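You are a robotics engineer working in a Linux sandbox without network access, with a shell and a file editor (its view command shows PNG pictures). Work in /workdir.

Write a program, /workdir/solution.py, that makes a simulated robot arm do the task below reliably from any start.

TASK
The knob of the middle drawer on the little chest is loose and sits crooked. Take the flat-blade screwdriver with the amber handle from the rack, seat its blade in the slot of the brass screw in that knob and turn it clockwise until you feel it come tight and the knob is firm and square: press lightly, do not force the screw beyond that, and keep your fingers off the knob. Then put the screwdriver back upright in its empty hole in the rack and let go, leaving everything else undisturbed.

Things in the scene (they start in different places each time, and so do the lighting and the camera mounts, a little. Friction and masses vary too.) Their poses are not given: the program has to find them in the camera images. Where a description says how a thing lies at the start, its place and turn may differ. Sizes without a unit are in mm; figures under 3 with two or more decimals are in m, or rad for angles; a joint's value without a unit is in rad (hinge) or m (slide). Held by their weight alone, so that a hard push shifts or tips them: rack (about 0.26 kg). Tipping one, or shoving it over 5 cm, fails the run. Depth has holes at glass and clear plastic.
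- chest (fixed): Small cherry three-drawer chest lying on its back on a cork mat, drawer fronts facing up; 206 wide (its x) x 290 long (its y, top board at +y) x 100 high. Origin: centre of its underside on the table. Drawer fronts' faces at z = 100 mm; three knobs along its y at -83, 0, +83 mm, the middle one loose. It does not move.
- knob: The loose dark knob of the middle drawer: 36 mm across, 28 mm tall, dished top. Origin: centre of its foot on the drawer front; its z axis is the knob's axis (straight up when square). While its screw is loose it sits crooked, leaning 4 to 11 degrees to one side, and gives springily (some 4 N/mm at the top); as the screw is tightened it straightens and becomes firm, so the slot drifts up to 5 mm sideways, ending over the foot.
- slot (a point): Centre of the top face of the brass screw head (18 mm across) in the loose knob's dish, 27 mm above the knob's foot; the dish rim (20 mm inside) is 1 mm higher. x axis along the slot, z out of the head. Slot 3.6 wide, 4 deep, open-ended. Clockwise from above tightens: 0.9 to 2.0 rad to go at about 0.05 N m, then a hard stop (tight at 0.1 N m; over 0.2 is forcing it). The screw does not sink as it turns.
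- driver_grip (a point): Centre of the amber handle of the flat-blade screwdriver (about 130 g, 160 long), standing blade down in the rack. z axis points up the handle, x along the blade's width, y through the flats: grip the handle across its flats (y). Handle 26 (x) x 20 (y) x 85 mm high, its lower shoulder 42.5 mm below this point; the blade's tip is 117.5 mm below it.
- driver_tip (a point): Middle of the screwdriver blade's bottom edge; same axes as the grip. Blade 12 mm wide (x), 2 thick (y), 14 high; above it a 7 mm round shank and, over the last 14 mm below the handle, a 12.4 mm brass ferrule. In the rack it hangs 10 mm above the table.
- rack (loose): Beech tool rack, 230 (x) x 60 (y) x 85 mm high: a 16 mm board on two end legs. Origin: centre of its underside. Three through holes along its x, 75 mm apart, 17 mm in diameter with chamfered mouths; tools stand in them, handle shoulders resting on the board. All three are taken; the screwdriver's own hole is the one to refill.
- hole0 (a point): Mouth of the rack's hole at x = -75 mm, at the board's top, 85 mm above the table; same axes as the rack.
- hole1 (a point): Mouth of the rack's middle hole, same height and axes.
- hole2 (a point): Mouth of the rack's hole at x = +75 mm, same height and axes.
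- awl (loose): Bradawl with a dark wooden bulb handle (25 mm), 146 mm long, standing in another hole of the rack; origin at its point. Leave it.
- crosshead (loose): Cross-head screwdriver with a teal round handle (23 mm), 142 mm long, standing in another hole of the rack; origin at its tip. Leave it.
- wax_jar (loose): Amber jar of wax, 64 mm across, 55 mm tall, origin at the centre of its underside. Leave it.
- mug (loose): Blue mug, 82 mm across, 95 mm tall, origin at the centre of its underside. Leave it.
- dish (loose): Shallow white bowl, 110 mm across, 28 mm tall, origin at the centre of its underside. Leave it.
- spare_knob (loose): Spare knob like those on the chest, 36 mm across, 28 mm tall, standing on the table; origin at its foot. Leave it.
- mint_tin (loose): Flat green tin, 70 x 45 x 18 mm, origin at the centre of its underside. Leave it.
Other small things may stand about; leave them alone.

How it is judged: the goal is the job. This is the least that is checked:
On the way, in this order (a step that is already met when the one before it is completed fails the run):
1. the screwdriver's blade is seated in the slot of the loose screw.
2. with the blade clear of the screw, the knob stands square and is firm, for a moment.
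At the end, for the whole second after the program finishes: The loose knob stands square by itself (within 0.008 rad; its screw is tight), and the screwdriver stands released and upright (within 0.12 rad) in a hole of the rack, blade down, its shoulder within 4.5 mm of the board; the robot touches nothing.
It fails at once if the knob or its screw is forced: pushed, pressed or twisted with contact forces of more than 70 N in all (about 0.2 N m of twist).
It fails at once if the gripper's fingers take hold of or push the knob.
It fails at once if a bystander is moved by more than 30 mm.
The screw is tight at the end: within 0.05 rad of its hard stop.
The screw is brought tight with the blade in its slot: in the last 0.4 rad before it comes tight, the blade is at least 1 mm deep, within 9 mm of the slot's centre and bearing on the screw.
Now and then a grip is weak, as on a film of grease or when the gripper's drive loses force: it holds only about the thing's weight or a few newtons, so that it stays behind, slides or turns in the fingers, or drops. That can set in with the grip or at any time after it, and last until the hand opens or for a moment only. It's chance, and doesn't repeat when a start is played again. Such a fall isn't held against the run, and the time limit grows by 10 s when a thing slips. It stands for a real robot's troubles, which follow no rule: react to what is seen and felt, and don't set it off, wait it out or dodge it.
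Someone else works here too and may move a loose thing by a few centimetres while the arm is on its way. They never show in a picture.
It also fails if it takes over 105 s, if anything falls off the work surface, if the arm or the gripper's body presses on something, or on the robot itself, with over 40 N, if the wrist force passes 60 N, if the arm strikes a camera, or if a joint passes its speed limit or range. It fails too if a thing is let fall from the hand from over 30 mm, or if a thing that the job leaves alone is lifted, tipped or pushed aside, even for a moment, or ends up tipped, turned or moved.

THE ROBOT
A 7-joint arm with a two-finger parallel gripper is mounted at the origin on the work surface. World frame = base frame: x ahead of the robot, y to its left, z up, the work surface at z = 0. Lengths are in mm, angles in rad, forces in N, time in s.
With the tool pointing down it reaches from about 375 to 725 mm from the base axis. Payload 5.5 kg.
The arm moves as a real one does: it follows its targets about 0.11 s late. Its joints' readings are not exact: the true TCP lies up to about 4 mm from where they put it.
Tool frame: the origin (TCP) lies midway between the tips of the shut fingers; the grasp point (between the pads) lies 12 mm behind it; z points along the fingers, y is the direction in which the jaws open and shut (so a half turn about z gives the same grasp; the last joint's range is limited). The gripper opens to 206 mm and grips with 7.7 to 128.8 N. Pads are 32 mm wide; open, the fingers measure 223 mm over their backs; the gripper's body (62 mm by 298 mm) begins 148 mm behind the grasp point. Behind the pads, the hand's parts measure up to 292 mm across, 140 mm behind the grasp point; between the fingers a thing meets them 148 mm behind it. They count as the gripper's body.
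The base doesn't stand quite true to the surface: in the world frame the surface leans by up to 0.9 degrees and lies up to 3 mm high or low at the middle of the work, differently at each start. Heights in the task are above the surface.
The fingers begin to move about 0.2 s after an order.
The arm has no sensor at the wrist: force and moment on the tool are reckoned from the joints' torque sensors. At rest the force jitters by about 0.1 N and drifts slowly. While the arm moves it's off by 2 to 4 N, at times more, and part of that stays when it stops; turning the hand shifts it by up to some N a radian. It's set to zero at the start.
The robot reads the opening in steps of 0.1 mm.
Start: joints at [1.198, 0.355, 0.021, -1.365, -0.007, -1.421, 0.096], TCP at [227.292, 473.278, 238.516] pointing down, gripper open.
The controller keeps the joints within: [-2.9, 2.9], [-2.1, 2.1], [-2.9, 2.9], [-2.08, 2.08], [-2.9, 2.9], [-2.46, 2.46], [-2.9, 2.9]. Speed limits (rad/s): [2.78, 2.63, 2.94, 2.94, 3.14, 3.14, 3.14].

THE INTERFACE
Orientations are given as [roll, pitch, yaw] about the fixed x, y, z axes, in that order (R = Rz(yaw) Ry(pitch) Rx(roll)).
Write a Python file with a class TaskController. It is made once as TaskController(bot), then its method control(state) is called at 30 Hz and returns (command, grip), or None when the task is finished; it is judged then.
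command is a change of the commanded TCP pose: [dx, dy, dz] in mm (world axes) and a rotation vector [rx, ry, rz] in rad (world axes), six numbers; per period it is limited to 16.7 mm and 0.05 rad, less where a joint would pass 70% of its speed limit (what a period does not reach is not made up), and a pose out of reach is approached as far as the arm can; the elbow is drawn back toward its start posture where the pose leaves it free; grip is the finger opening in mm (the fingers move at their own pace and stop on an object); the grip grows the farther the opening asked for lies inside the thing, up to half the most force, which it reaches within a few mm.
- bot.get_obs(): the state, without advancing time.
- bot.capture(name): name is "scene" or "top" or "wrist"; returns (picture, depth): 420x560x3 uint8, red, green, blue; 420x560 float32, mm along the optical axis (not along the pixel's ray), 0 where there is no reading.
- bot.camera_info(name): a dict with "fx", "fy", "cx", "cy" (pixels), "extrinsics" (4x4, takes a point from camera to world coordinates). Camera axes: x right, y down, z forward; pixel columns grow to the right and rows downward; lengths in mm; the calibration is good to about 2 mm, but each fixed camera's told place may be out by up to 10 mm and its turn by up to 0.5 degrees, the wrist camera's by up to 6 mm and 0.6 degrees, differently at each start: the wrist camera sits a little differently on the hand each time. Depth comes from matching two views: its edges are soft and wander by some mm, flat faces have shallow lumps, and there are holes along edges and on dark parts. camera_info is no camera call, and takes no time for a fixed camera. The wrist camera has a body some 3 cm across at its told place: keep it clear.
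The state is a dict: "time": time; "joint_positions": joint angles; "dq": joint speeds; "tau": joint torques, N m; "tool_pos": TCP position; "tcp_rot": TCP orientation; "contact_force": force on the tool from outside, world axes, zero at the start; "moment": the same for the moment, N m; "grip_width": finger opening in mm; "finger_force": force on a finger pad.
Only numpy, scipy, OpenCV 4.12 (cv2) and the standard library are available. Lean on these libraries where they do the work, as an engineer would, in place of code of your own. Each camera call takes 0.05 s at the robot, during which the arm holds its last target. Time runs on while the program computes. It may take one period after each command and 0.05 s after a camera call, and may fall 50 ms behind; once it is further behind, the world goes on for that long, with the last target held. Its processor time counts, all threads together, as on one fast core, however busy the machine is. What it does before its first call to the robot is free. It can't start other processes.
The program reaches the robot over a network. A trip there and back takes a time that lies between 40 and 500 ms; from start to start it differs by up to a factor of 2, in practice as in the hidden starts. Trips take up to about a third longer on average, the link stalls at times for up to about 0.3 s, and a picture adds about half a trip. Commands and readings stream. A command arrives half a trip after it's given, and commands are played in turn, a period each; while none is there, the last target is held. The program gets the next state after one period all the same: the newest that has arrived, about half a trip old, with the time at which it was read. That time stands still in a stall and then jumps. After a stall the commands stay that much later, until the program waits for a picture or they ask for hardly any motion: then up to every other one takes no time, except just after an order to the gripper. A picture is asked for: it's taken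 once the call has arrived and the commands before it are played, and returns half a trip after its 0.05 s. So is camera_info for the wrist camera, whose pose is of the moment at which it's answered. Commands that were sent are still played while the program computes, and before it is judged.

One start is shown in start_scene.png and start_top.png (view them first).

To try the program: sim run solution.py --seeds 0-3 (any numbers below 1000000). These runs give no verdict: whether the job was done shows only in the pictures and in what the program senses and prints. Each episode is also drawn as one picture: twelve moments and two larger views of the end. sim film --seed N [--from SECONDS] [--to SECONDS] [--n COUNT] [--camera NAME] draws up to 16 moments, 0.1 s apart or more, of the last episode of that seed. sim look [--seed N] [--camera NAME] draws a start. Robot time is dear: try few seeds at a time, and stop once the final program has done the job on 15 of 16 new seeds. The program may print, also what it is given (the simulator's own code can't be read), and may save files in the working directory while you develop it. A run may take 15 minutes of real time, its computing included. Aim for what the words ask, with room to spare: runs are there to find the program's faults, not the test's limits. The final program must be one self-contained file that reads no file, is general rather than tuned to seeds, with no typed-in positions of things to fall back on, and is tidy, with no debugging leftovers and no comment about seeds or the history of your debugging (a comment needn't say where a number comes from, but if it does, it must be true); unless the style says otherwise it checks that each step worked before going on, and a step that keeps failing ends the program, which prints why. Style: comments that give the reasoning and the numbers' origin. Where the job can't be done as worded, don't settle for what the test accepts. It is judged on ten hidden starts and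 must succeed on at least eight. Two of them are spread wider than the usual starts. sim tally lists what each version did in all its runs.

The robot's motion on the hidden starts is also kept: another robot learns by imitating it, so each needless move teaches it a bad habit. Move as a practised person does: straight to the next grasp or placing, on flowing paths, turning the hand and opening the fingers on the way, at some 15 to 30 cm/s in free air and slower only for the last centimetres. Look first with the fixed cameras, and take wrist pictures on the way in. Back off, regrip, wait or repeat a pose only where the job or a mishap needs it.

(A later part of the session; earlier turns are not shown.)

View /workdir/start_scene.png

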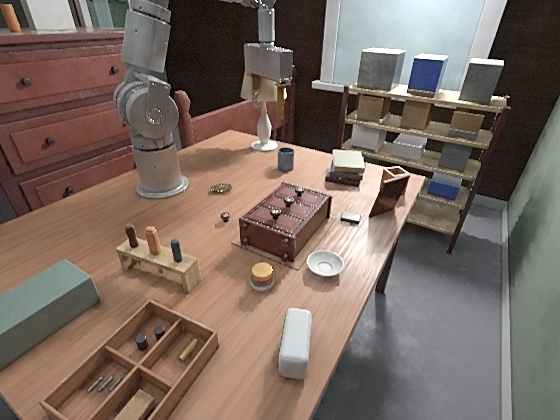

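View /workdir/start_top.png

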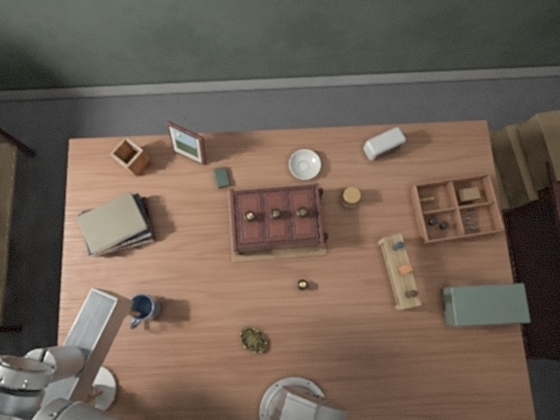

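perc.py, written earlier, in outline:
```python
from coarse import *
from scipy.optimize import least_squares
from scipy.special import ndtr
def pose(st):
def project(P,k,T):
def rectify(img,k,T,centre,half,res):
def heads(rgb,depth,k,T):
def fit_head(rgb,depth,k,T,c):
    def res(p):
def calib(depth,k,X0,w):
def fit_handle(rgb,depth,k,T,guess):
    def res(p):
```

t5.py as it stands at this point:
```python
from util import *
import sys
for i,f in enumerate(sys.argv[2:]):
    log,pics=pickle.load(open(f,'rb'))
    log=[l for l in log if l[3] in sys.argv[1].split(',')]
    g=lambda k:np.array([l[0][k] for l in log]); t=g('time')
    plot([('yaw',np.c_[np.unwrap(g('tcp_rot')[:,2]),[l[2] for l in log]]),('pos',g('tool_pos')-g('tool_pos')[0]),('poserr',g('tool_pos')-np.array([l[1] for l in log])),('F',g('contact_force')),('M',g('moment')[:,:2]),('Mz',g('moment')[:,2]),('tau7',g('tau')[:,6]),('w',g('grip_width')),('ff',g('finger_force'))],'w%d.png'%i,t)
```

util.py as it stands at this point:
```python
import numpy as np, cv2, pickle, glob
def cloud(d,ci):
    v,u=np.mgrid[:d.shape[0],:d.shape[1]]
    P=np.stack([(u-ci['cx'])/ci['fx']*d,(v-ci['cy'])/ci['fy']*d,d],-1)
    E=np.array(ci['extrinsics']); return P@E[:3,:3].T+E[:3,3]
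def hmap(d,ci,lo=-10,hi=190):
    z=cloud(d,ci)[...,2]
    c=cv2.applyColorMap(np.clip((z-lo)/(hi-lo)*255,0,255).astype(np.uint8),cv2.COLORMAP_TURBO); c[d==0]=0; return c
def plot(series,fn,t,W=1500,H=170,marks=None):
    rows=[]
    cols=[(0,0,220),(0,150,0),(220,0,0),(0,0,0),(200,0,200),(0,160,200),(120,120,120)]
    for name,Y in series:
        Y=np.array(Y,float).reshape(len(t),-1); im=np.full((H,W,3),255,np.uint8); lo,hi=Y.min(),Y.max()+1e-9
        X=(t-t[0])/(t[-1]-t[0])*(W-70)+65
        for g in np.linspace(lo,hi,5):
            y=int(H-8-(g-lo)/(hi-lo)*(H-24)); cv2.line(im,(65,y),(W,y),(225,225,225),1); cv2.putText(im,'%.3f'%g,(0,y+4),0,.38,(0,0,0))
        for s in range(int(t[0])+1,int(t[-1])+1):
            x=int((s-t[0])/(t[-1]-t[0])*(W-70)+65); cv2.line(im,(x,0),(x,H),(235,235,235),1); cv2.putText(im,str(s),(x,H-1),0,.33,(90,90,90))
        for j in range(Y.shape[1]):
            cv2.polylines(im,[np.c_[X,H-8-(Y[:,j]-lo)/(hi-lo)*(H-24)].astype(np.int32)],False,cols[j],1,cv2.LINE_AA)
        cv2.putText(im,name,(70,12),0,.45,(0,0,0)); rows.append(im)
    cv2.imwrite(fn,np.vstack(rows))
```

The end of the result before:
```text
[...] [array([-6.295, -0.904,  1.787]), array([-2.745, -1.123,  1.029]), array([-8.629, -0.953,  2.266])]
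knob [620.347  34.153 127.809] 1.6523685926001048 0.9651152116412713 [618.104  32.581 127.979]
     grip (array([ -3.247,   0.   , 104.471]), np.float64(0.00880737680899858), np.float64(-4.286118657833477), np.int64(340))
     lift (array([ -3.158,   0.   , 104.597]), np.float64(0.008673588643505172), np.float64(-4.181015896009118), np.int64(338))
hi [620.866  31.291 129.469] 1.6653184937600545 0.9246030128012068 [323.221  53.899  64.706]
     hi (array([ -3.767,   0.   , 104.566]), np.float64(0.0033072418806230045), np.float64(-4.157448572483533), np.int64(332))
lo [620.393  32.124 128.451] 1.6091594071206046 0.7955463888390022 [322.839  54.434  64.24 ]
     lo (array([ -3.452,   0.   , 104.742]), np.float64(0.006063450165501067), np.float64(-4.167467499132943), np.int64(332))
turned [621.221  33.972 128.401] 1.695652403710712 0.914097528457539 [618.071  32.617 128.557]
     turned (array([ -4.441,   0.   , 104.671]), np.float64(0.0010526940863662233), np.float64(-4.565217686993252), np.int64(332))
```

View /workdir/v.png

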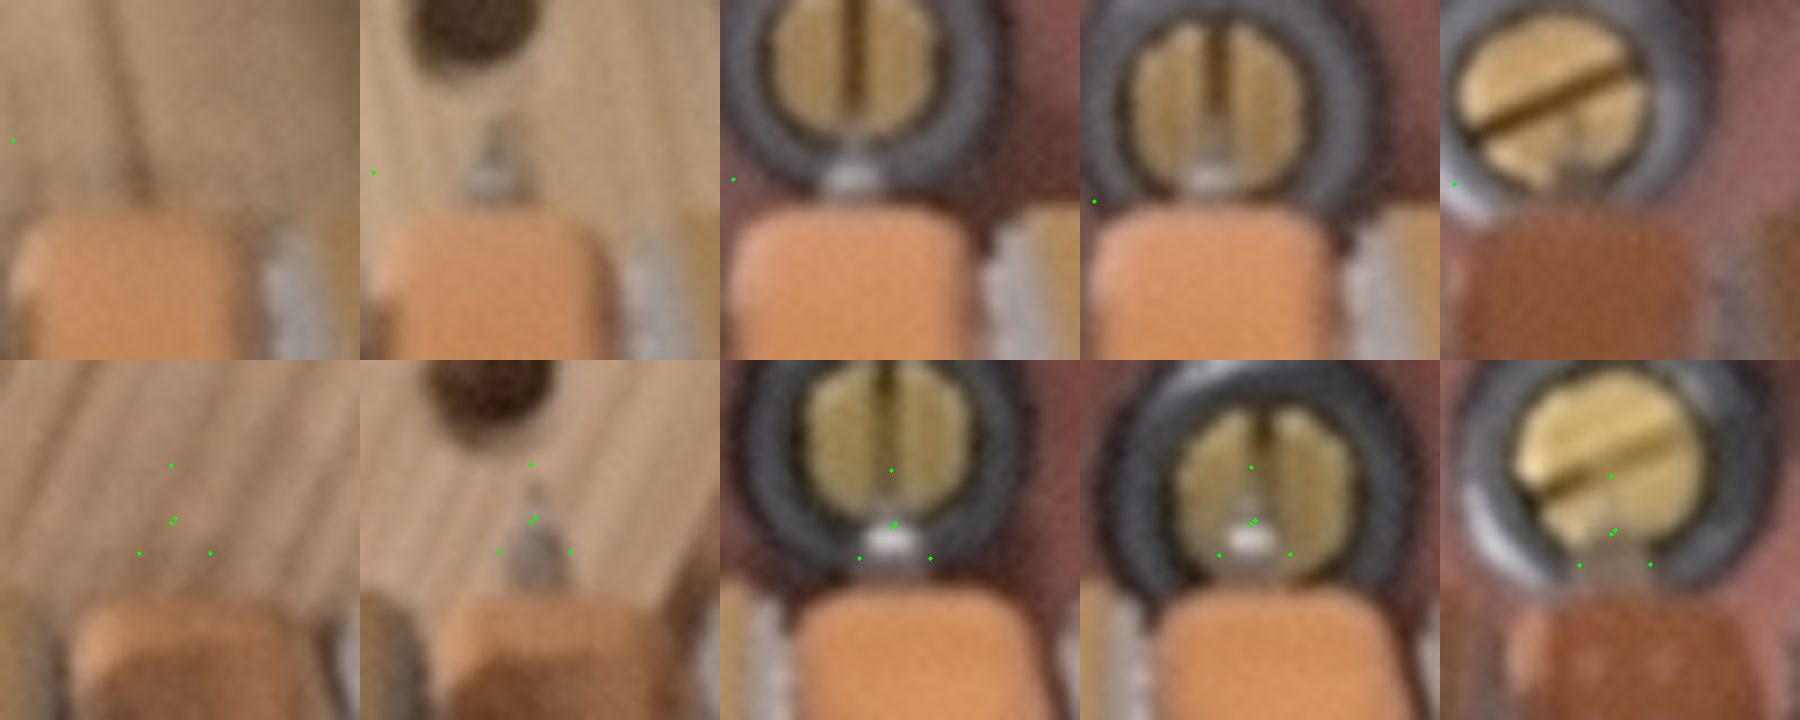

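```bash
cd /workdir; cat > t8.py <<'E'
from perc import *
import pickle,glob,time
np.set_printoptions(precision=3,suppress=True,linewidth=150)
rows=[]
for f in sorted(glob.glob('data/p2*')):
    log,pics=pickle.load(open(f,'rb')); X0=np.linalg.inv(pose(pics[0][4]))@pics[0][3]['extrinsics']
    Ds=[calib(p[2],p[3],X0,50) for p in pics[1:3]]
    X=np.mean(Ds,0)@X0; row=[]
    for n,im,d,k,st,p,y in pics[2:6]:
        T=X if n!='rack' else np.linalg.inv(pose(pics[3][4]))@pose(st)@X
        P=cloud(d,k,T)[d>0]; P=P[(np.abs(P[:,1])<4)&(P[:,2]>-70)&(P[:,2]<50)&(np.abs(P[:,0])<25)]
        I=np.full((600,200,3),255,np.uint8); I[:,100]=200; I[:,100+52]=(0,0,255); I[:,100-52]=(0,0,255); I[320-218]=I[320+122]=(0,0,255)
        I[(P[:,2]*4+320).astype(int),(P[:,0]*4+100).astype(int).clip(0,199)]=0; row.append(I)
        R,_,_=rectify(im[...,::-1],k,T,np.array([0,0,-54.5]),25,.25); R=R.clip(0,255).astype(np.uint8)[:200,:200].copy(); cv2.rectangle(R,(48,60),(152,140),(0,255,0),1)
        row[-1]=cv2.resize(np.vstack([R,I]),None,fx=1.0,fy=1.0)
    rows.append(np.hstack(row))
cv2.imwrite('v.png',np.hstack(rows))
E
OMP_NUM_THREADS=1 python3 t8.py
```

View /workdir/v.png

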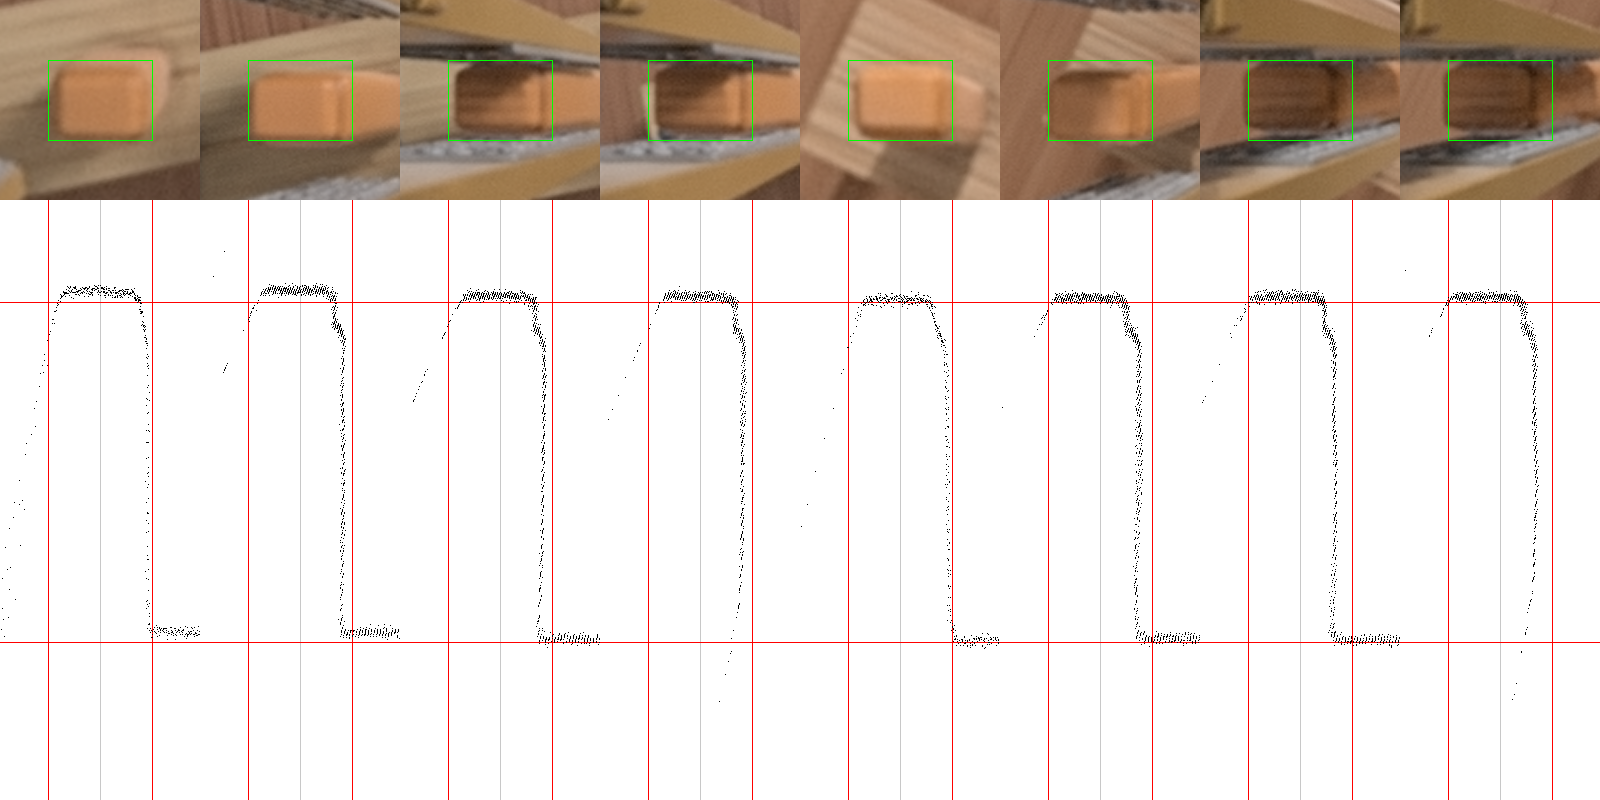

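```bash
cd /workdir; (cat base.py; sed 1d perc.py; sed -n '/^def near/,$p' base2.py) > probe3.py; cat >> probe3.py <<'E'
class TaskController(Base2):
    name='p3'
    def hist(s,key,n): return np.array([l[0][key] for l in s.log[-n:]])
    def drive(s,w,thr,maxang,path=None):
        a0=s.yaw; n=0
        while a0-s.yaw<maxang:
            n+=1
            m=s.hist('moment',24)[:,2]
            if n>20 and np.mean(m[-2:])-np.min(np.convolve(m,np.ones(4)/4,'valid'))>thr: return True
            yield s.step(s.p if path is None else path(a0-s.yaw),s.yaw-w/30)
    def run(s):
        yield from s.pick(12)
        slot0=s.slot
        im,d,k=s.pics[1][1:4]; hs=sorted(heads(im,d,k,pose(s.pics[1][4])@s.X),key=lambda q:np.linalg.norm(q-slot0))
        T=pose(s.pics[1][4])@s.X; foot=(fit_head(im,d,k,T,hs[1])[0]+fit_head(im,d,k,T,hs[2])[0])/2; lean=foot-slot0; lean[2]=0; print('lean',lean)
        yield from s.move(s.slot+[0,0,105.5+35],s.a); yield from s.wait(1.); im,d,k=s.cam('hi'); T=pose(s.st)@s.X
        c=min(heads(im,d,k,T),key=lambda q:np.linalg.norm(q-slot0)); slot,a,_,_=fit_head(im,d,k,T,c); s.a=near(a,s.a)
        tip,_,ex,_=in_hand(d,k,s.X); ex+=1.7; print(slot,tip,ex)
        slot=slot-[0,.4,.3]
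        def off(y): return np.array([-ex*np.cos(y),-ex*np.sin(y),tip[2]])
        s.tag='seat'
        yield from s.move(slot+off(s.a)+[0,0,5],s.a,40); yield from s.wait(.5)
        f0=s.hist('contact_force',8)[:,2].mean()
        while s.st['contact_force'][2]-f0<3 and s.p[2]>slot[2]+tip[2]-8: yield s.step(s.p-[0,0,3/30],s.yaw)
        z=s.st['tool_pos'][2]; print('depth',slot[2]+tip[2]-z)
        yield from s.wait(.7); s.cam('seat')
        if slot[2]+tip[2]-z<2: return
        yield from s.move([*s.p[:2],z+.8],s.yaw)
        s.tag='grip2'
        for g in (19.5,19.7,19.8):
            s.grip=g; yield from s.wait(.6); print(g,s.st['grip_width'],s.st['finger_force'])
        s.save(); s.tag='turn'; zz=s.p[2]
        def path(th):
            p=slot+off(s.a-th)+lean*np.clip((th-.13)/1.45,0,1); p[2]=zz; return p
        hit=yield from s.drive(.06,.085,2.4,path); print('hit',hit,s.a-s.yaw)
        s.tag='stop'
        yield from s.wait(.5); yield from s.move(s.p,s.yaw+.1); s.cam('tight'); s.save()
        for g in (19.8,19.4,12):
            s.grip=g; yield from s.wait(.8)
            hit=yield from s.drive(.03,.1,.2); print('hit',hit,s.a-s.yaw)
            yield from s.wait(.3); yield from s.move(s.p,s.yaw+.1)
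        s.tag='out'
        yield from s.move(s.p+[0,0,35],s.yaw,50); yield from s.wait(.5); s.cam('after')
E
sim run probe3.py --seeds 1-2;  python3 t5.py seat,grip2,turn,stop data/p3*
```

View /workdir/w0.png

View /workdir/w1.png

```text
seed 1: ran (55.58 s, 0.06 s of it while the program computed)
  peaks (forces smoothed over 0.04 s; joint_speed as a share of its limit): {'wrist_N': 26.89, 'joint_speed': 0.22}
  printed:
    [467.39389339  70.16064501 124.44076538] -0.2755241650495375 [ 564.033987   -321.94839441  167.44926453] -0.18555568475709006
    lean [-1.67373151 -3.75198731  0.        ]
    [438.81829851 143.58735558 126.01976013] [  1.70662298   0.         106.36352539] -0.3297974447246237
    depth 2.395873094093133
    19.5 19.902 18.44543159008026
    19.7 20.009 11.059388369321823
    19.8 20.009 7.36728273332119
    hit True 0.2160000000000002
    hit None 0.3160000000000004
    hit None 0.4160000000000006
    hit True 0.3900000000000007
seed 2: ran (94.9 s, 0.31 s of it while the program computed)
  peaks (forces smoothed over 0.04 s; joint_speed as a share of its limit): {'wrist_N': 27.2, 'joint_speed': 0.18}
  printed:
    [492.71892098 215.30765426 121.45289612] 1.9582298542006735 [ 433.21189158 -182.87596139  161.74832153] -0.11071303817388767
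    lean [-2.47305739 -1.70393631  0.        ]
    [492.698621   213.01038249 122.46209717] [ -1.74905368   0.         104.34299469] -1.6270621623513517
    depth 2.3397177733716887
    19.5 19.902 18.597234785556793
    19.7 20.009 11.460151076316833
    19.8 20.009 7.37299919128418
    hit None 2.400000000000002
    hit None 2.500000000000002
    hit None 2.6000000000000023
    hit None 2.700000000000003
seed 1 drawn, picture: /workdir/pics/film_11_1.png
seed 2 drawn, picture: /workdir/pics/film_11_2.png
2 run
```

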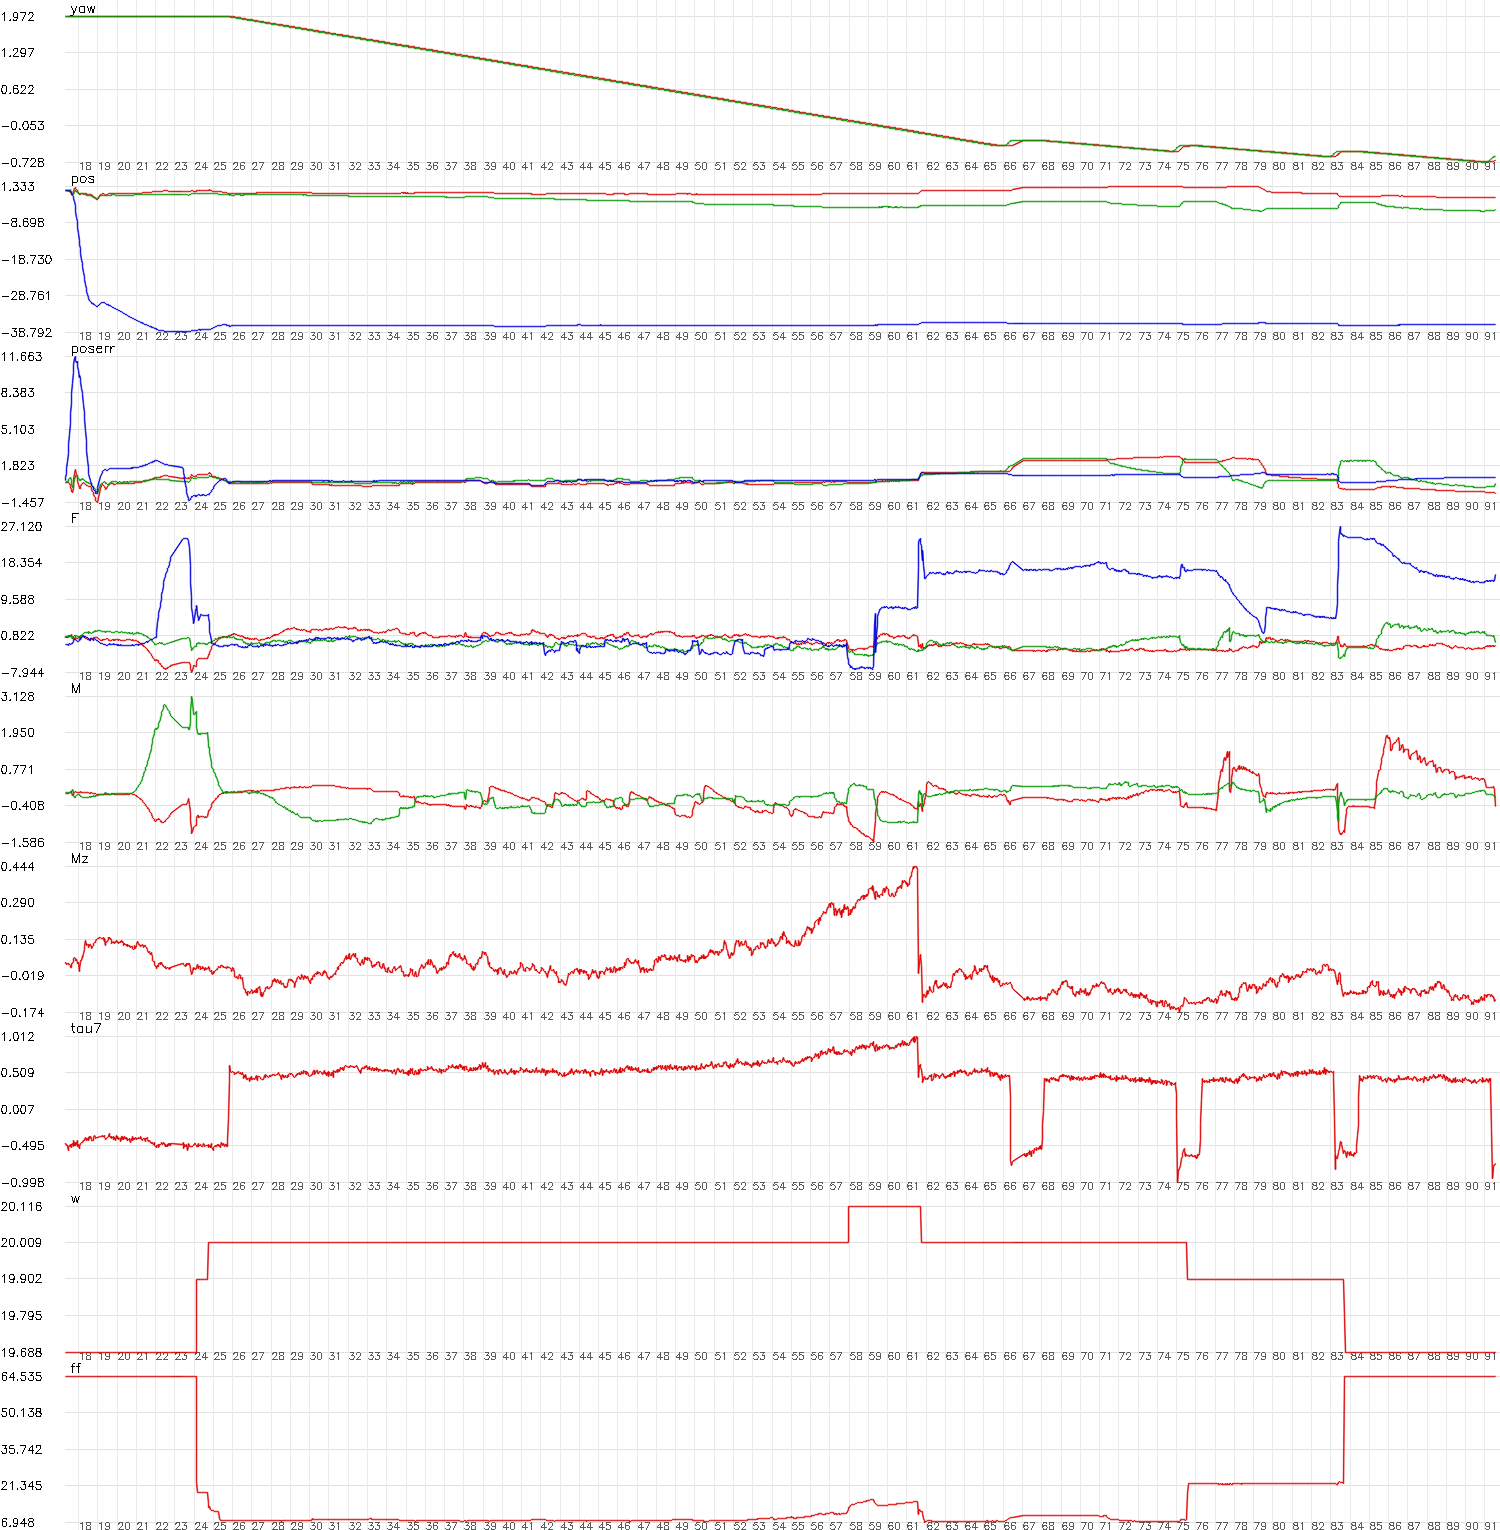

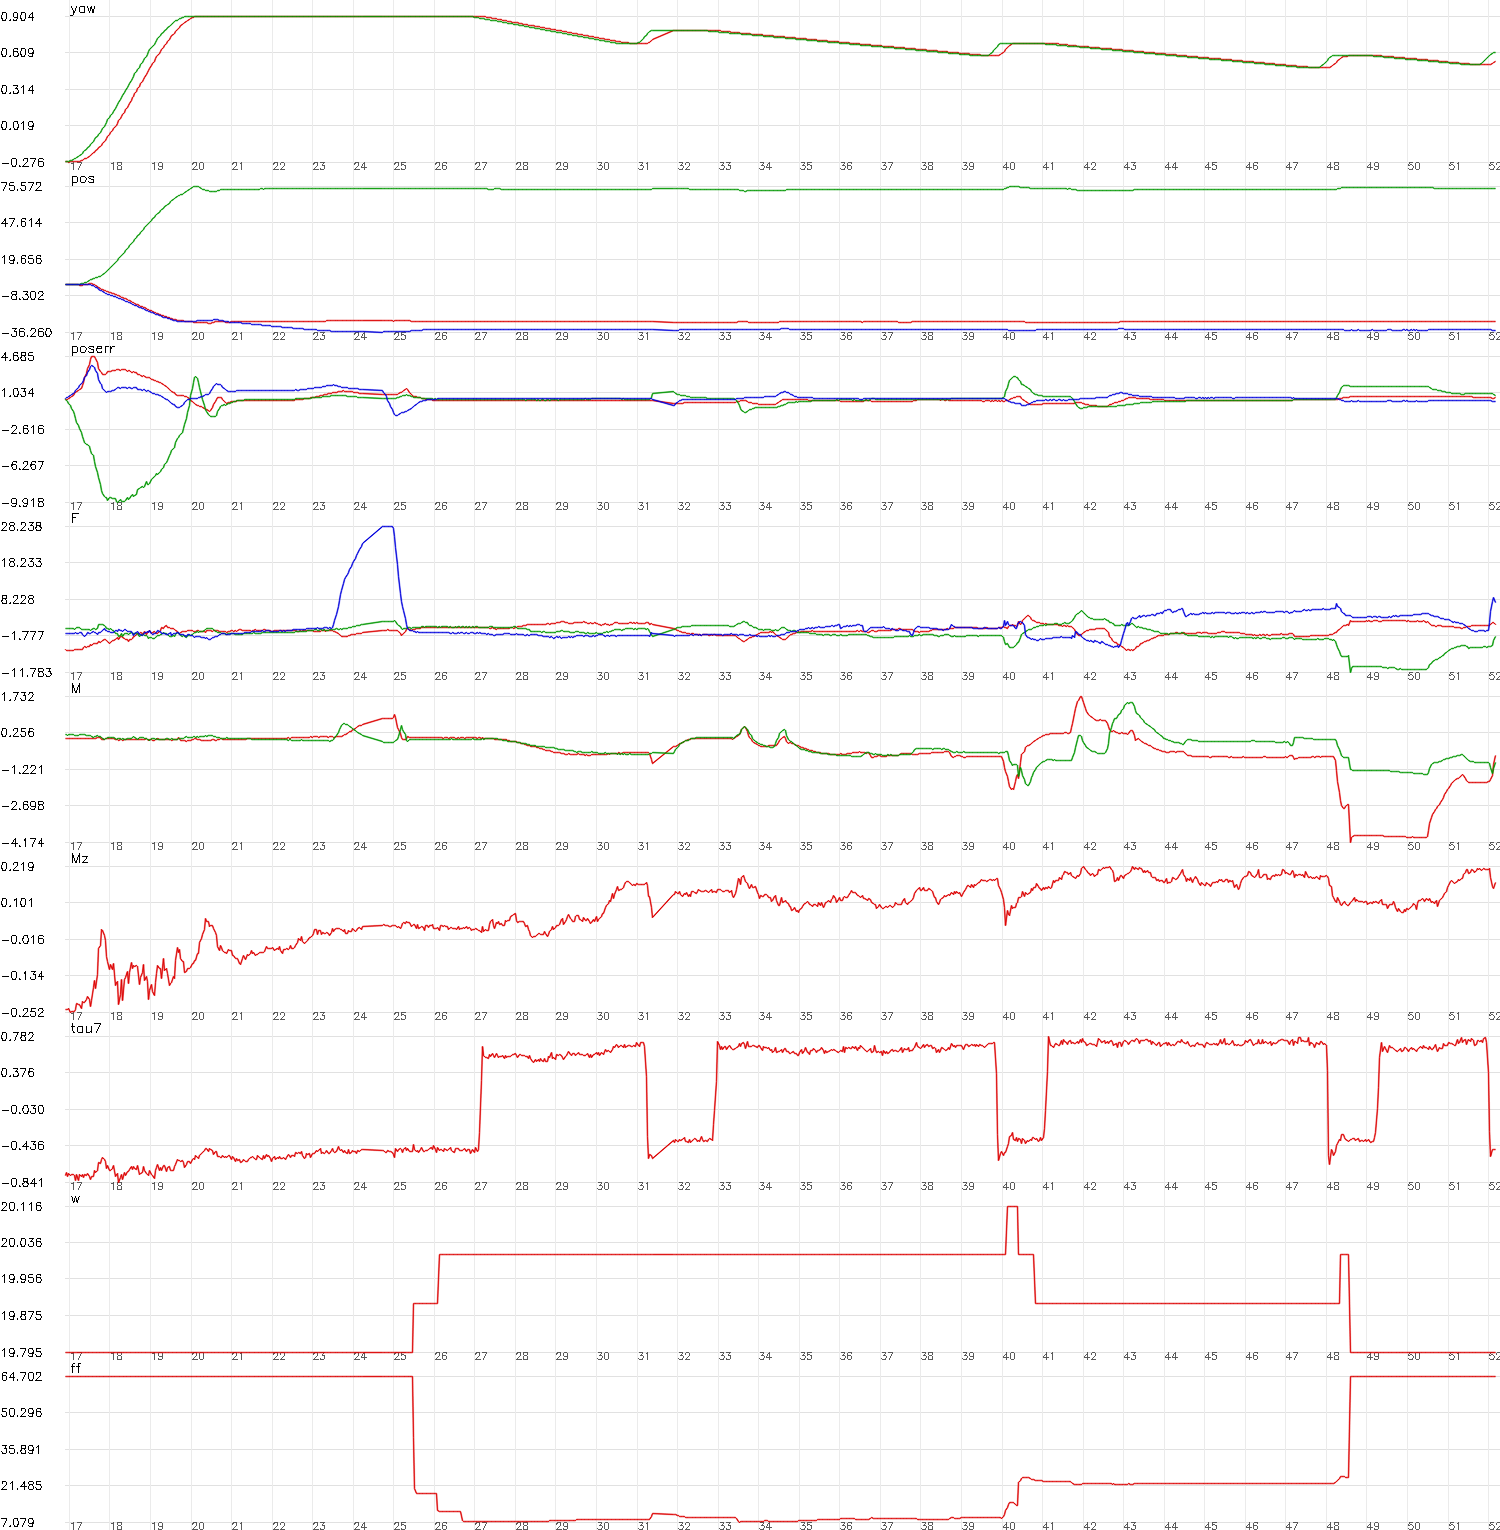

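```bash
cd /workdir; cat > t5.py <<'E'
from util import *
import sys
f=sys.argv[1]; t0,t1=map(float,sys.argv[2:4])
log,pics=pickle.load(open(f,'rb'))[:2]
log=[l for l in log if t0<=l[0]['time']<=t1]
g=lambda k:np.array([l[0][k] for l in log]); t=g('time'); yaw=np.unwrap(g('tcp_rot')[:,2]); M=g('moment')
Fm=np.c_[-M[:,1],M[:,0]]/.4; Ft=np.c_[Fm[:,0]*np.cos(yaw)+Fm[:,1]*np.sin(yaw),-Fm[:,0]*np.sin(yaw)+Fm[:,1]*np.cos(yaw)]
plot([('yaw',np.c_[yaw,[l[2] for l in log]]),('xy',(g('tool_pos')-g('tool_pos')[0])[:,:2]),('z',np.c_[g('tool_pos')[:,2],[l[1][2] for l in log]]),('poserr',g('tool_pos')-np.array([l[1] for l in log])),('F',g('contact_force')),('F from M: along, across',Ft),('Mz',M[:,2]),('ff',g('finger_force'))],sys.argv[4],t)
E
python3 t5.py data/p3_30235.pkl 18.5 26 w0.png; python3 t5.py data/p3_30235.pkl 25.3 62.5 w1.png; python3 -c "
from util import *
rows=[]
for f in sorted(glob.glob('data/p3*')):
    log,pics=pickle.load(open(f,'rb'))
    rows.append(np.hstack([cv2.resize(p[1][170:230,255:315,::-1],None,fx=7,fy=7,interpolation=cv2.INTER_CUBIC) for p in pics[6:]]))
cv2.imwrite('v.png',np.vstack(rows))"; sim film --seed 2 --from 20 --to 63 --n 12
```

View /workdir/w0.png

View /workdir/w1.png

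View /workdir/v.png

```text
picture: /workdir/pics/part_0_2.png
```

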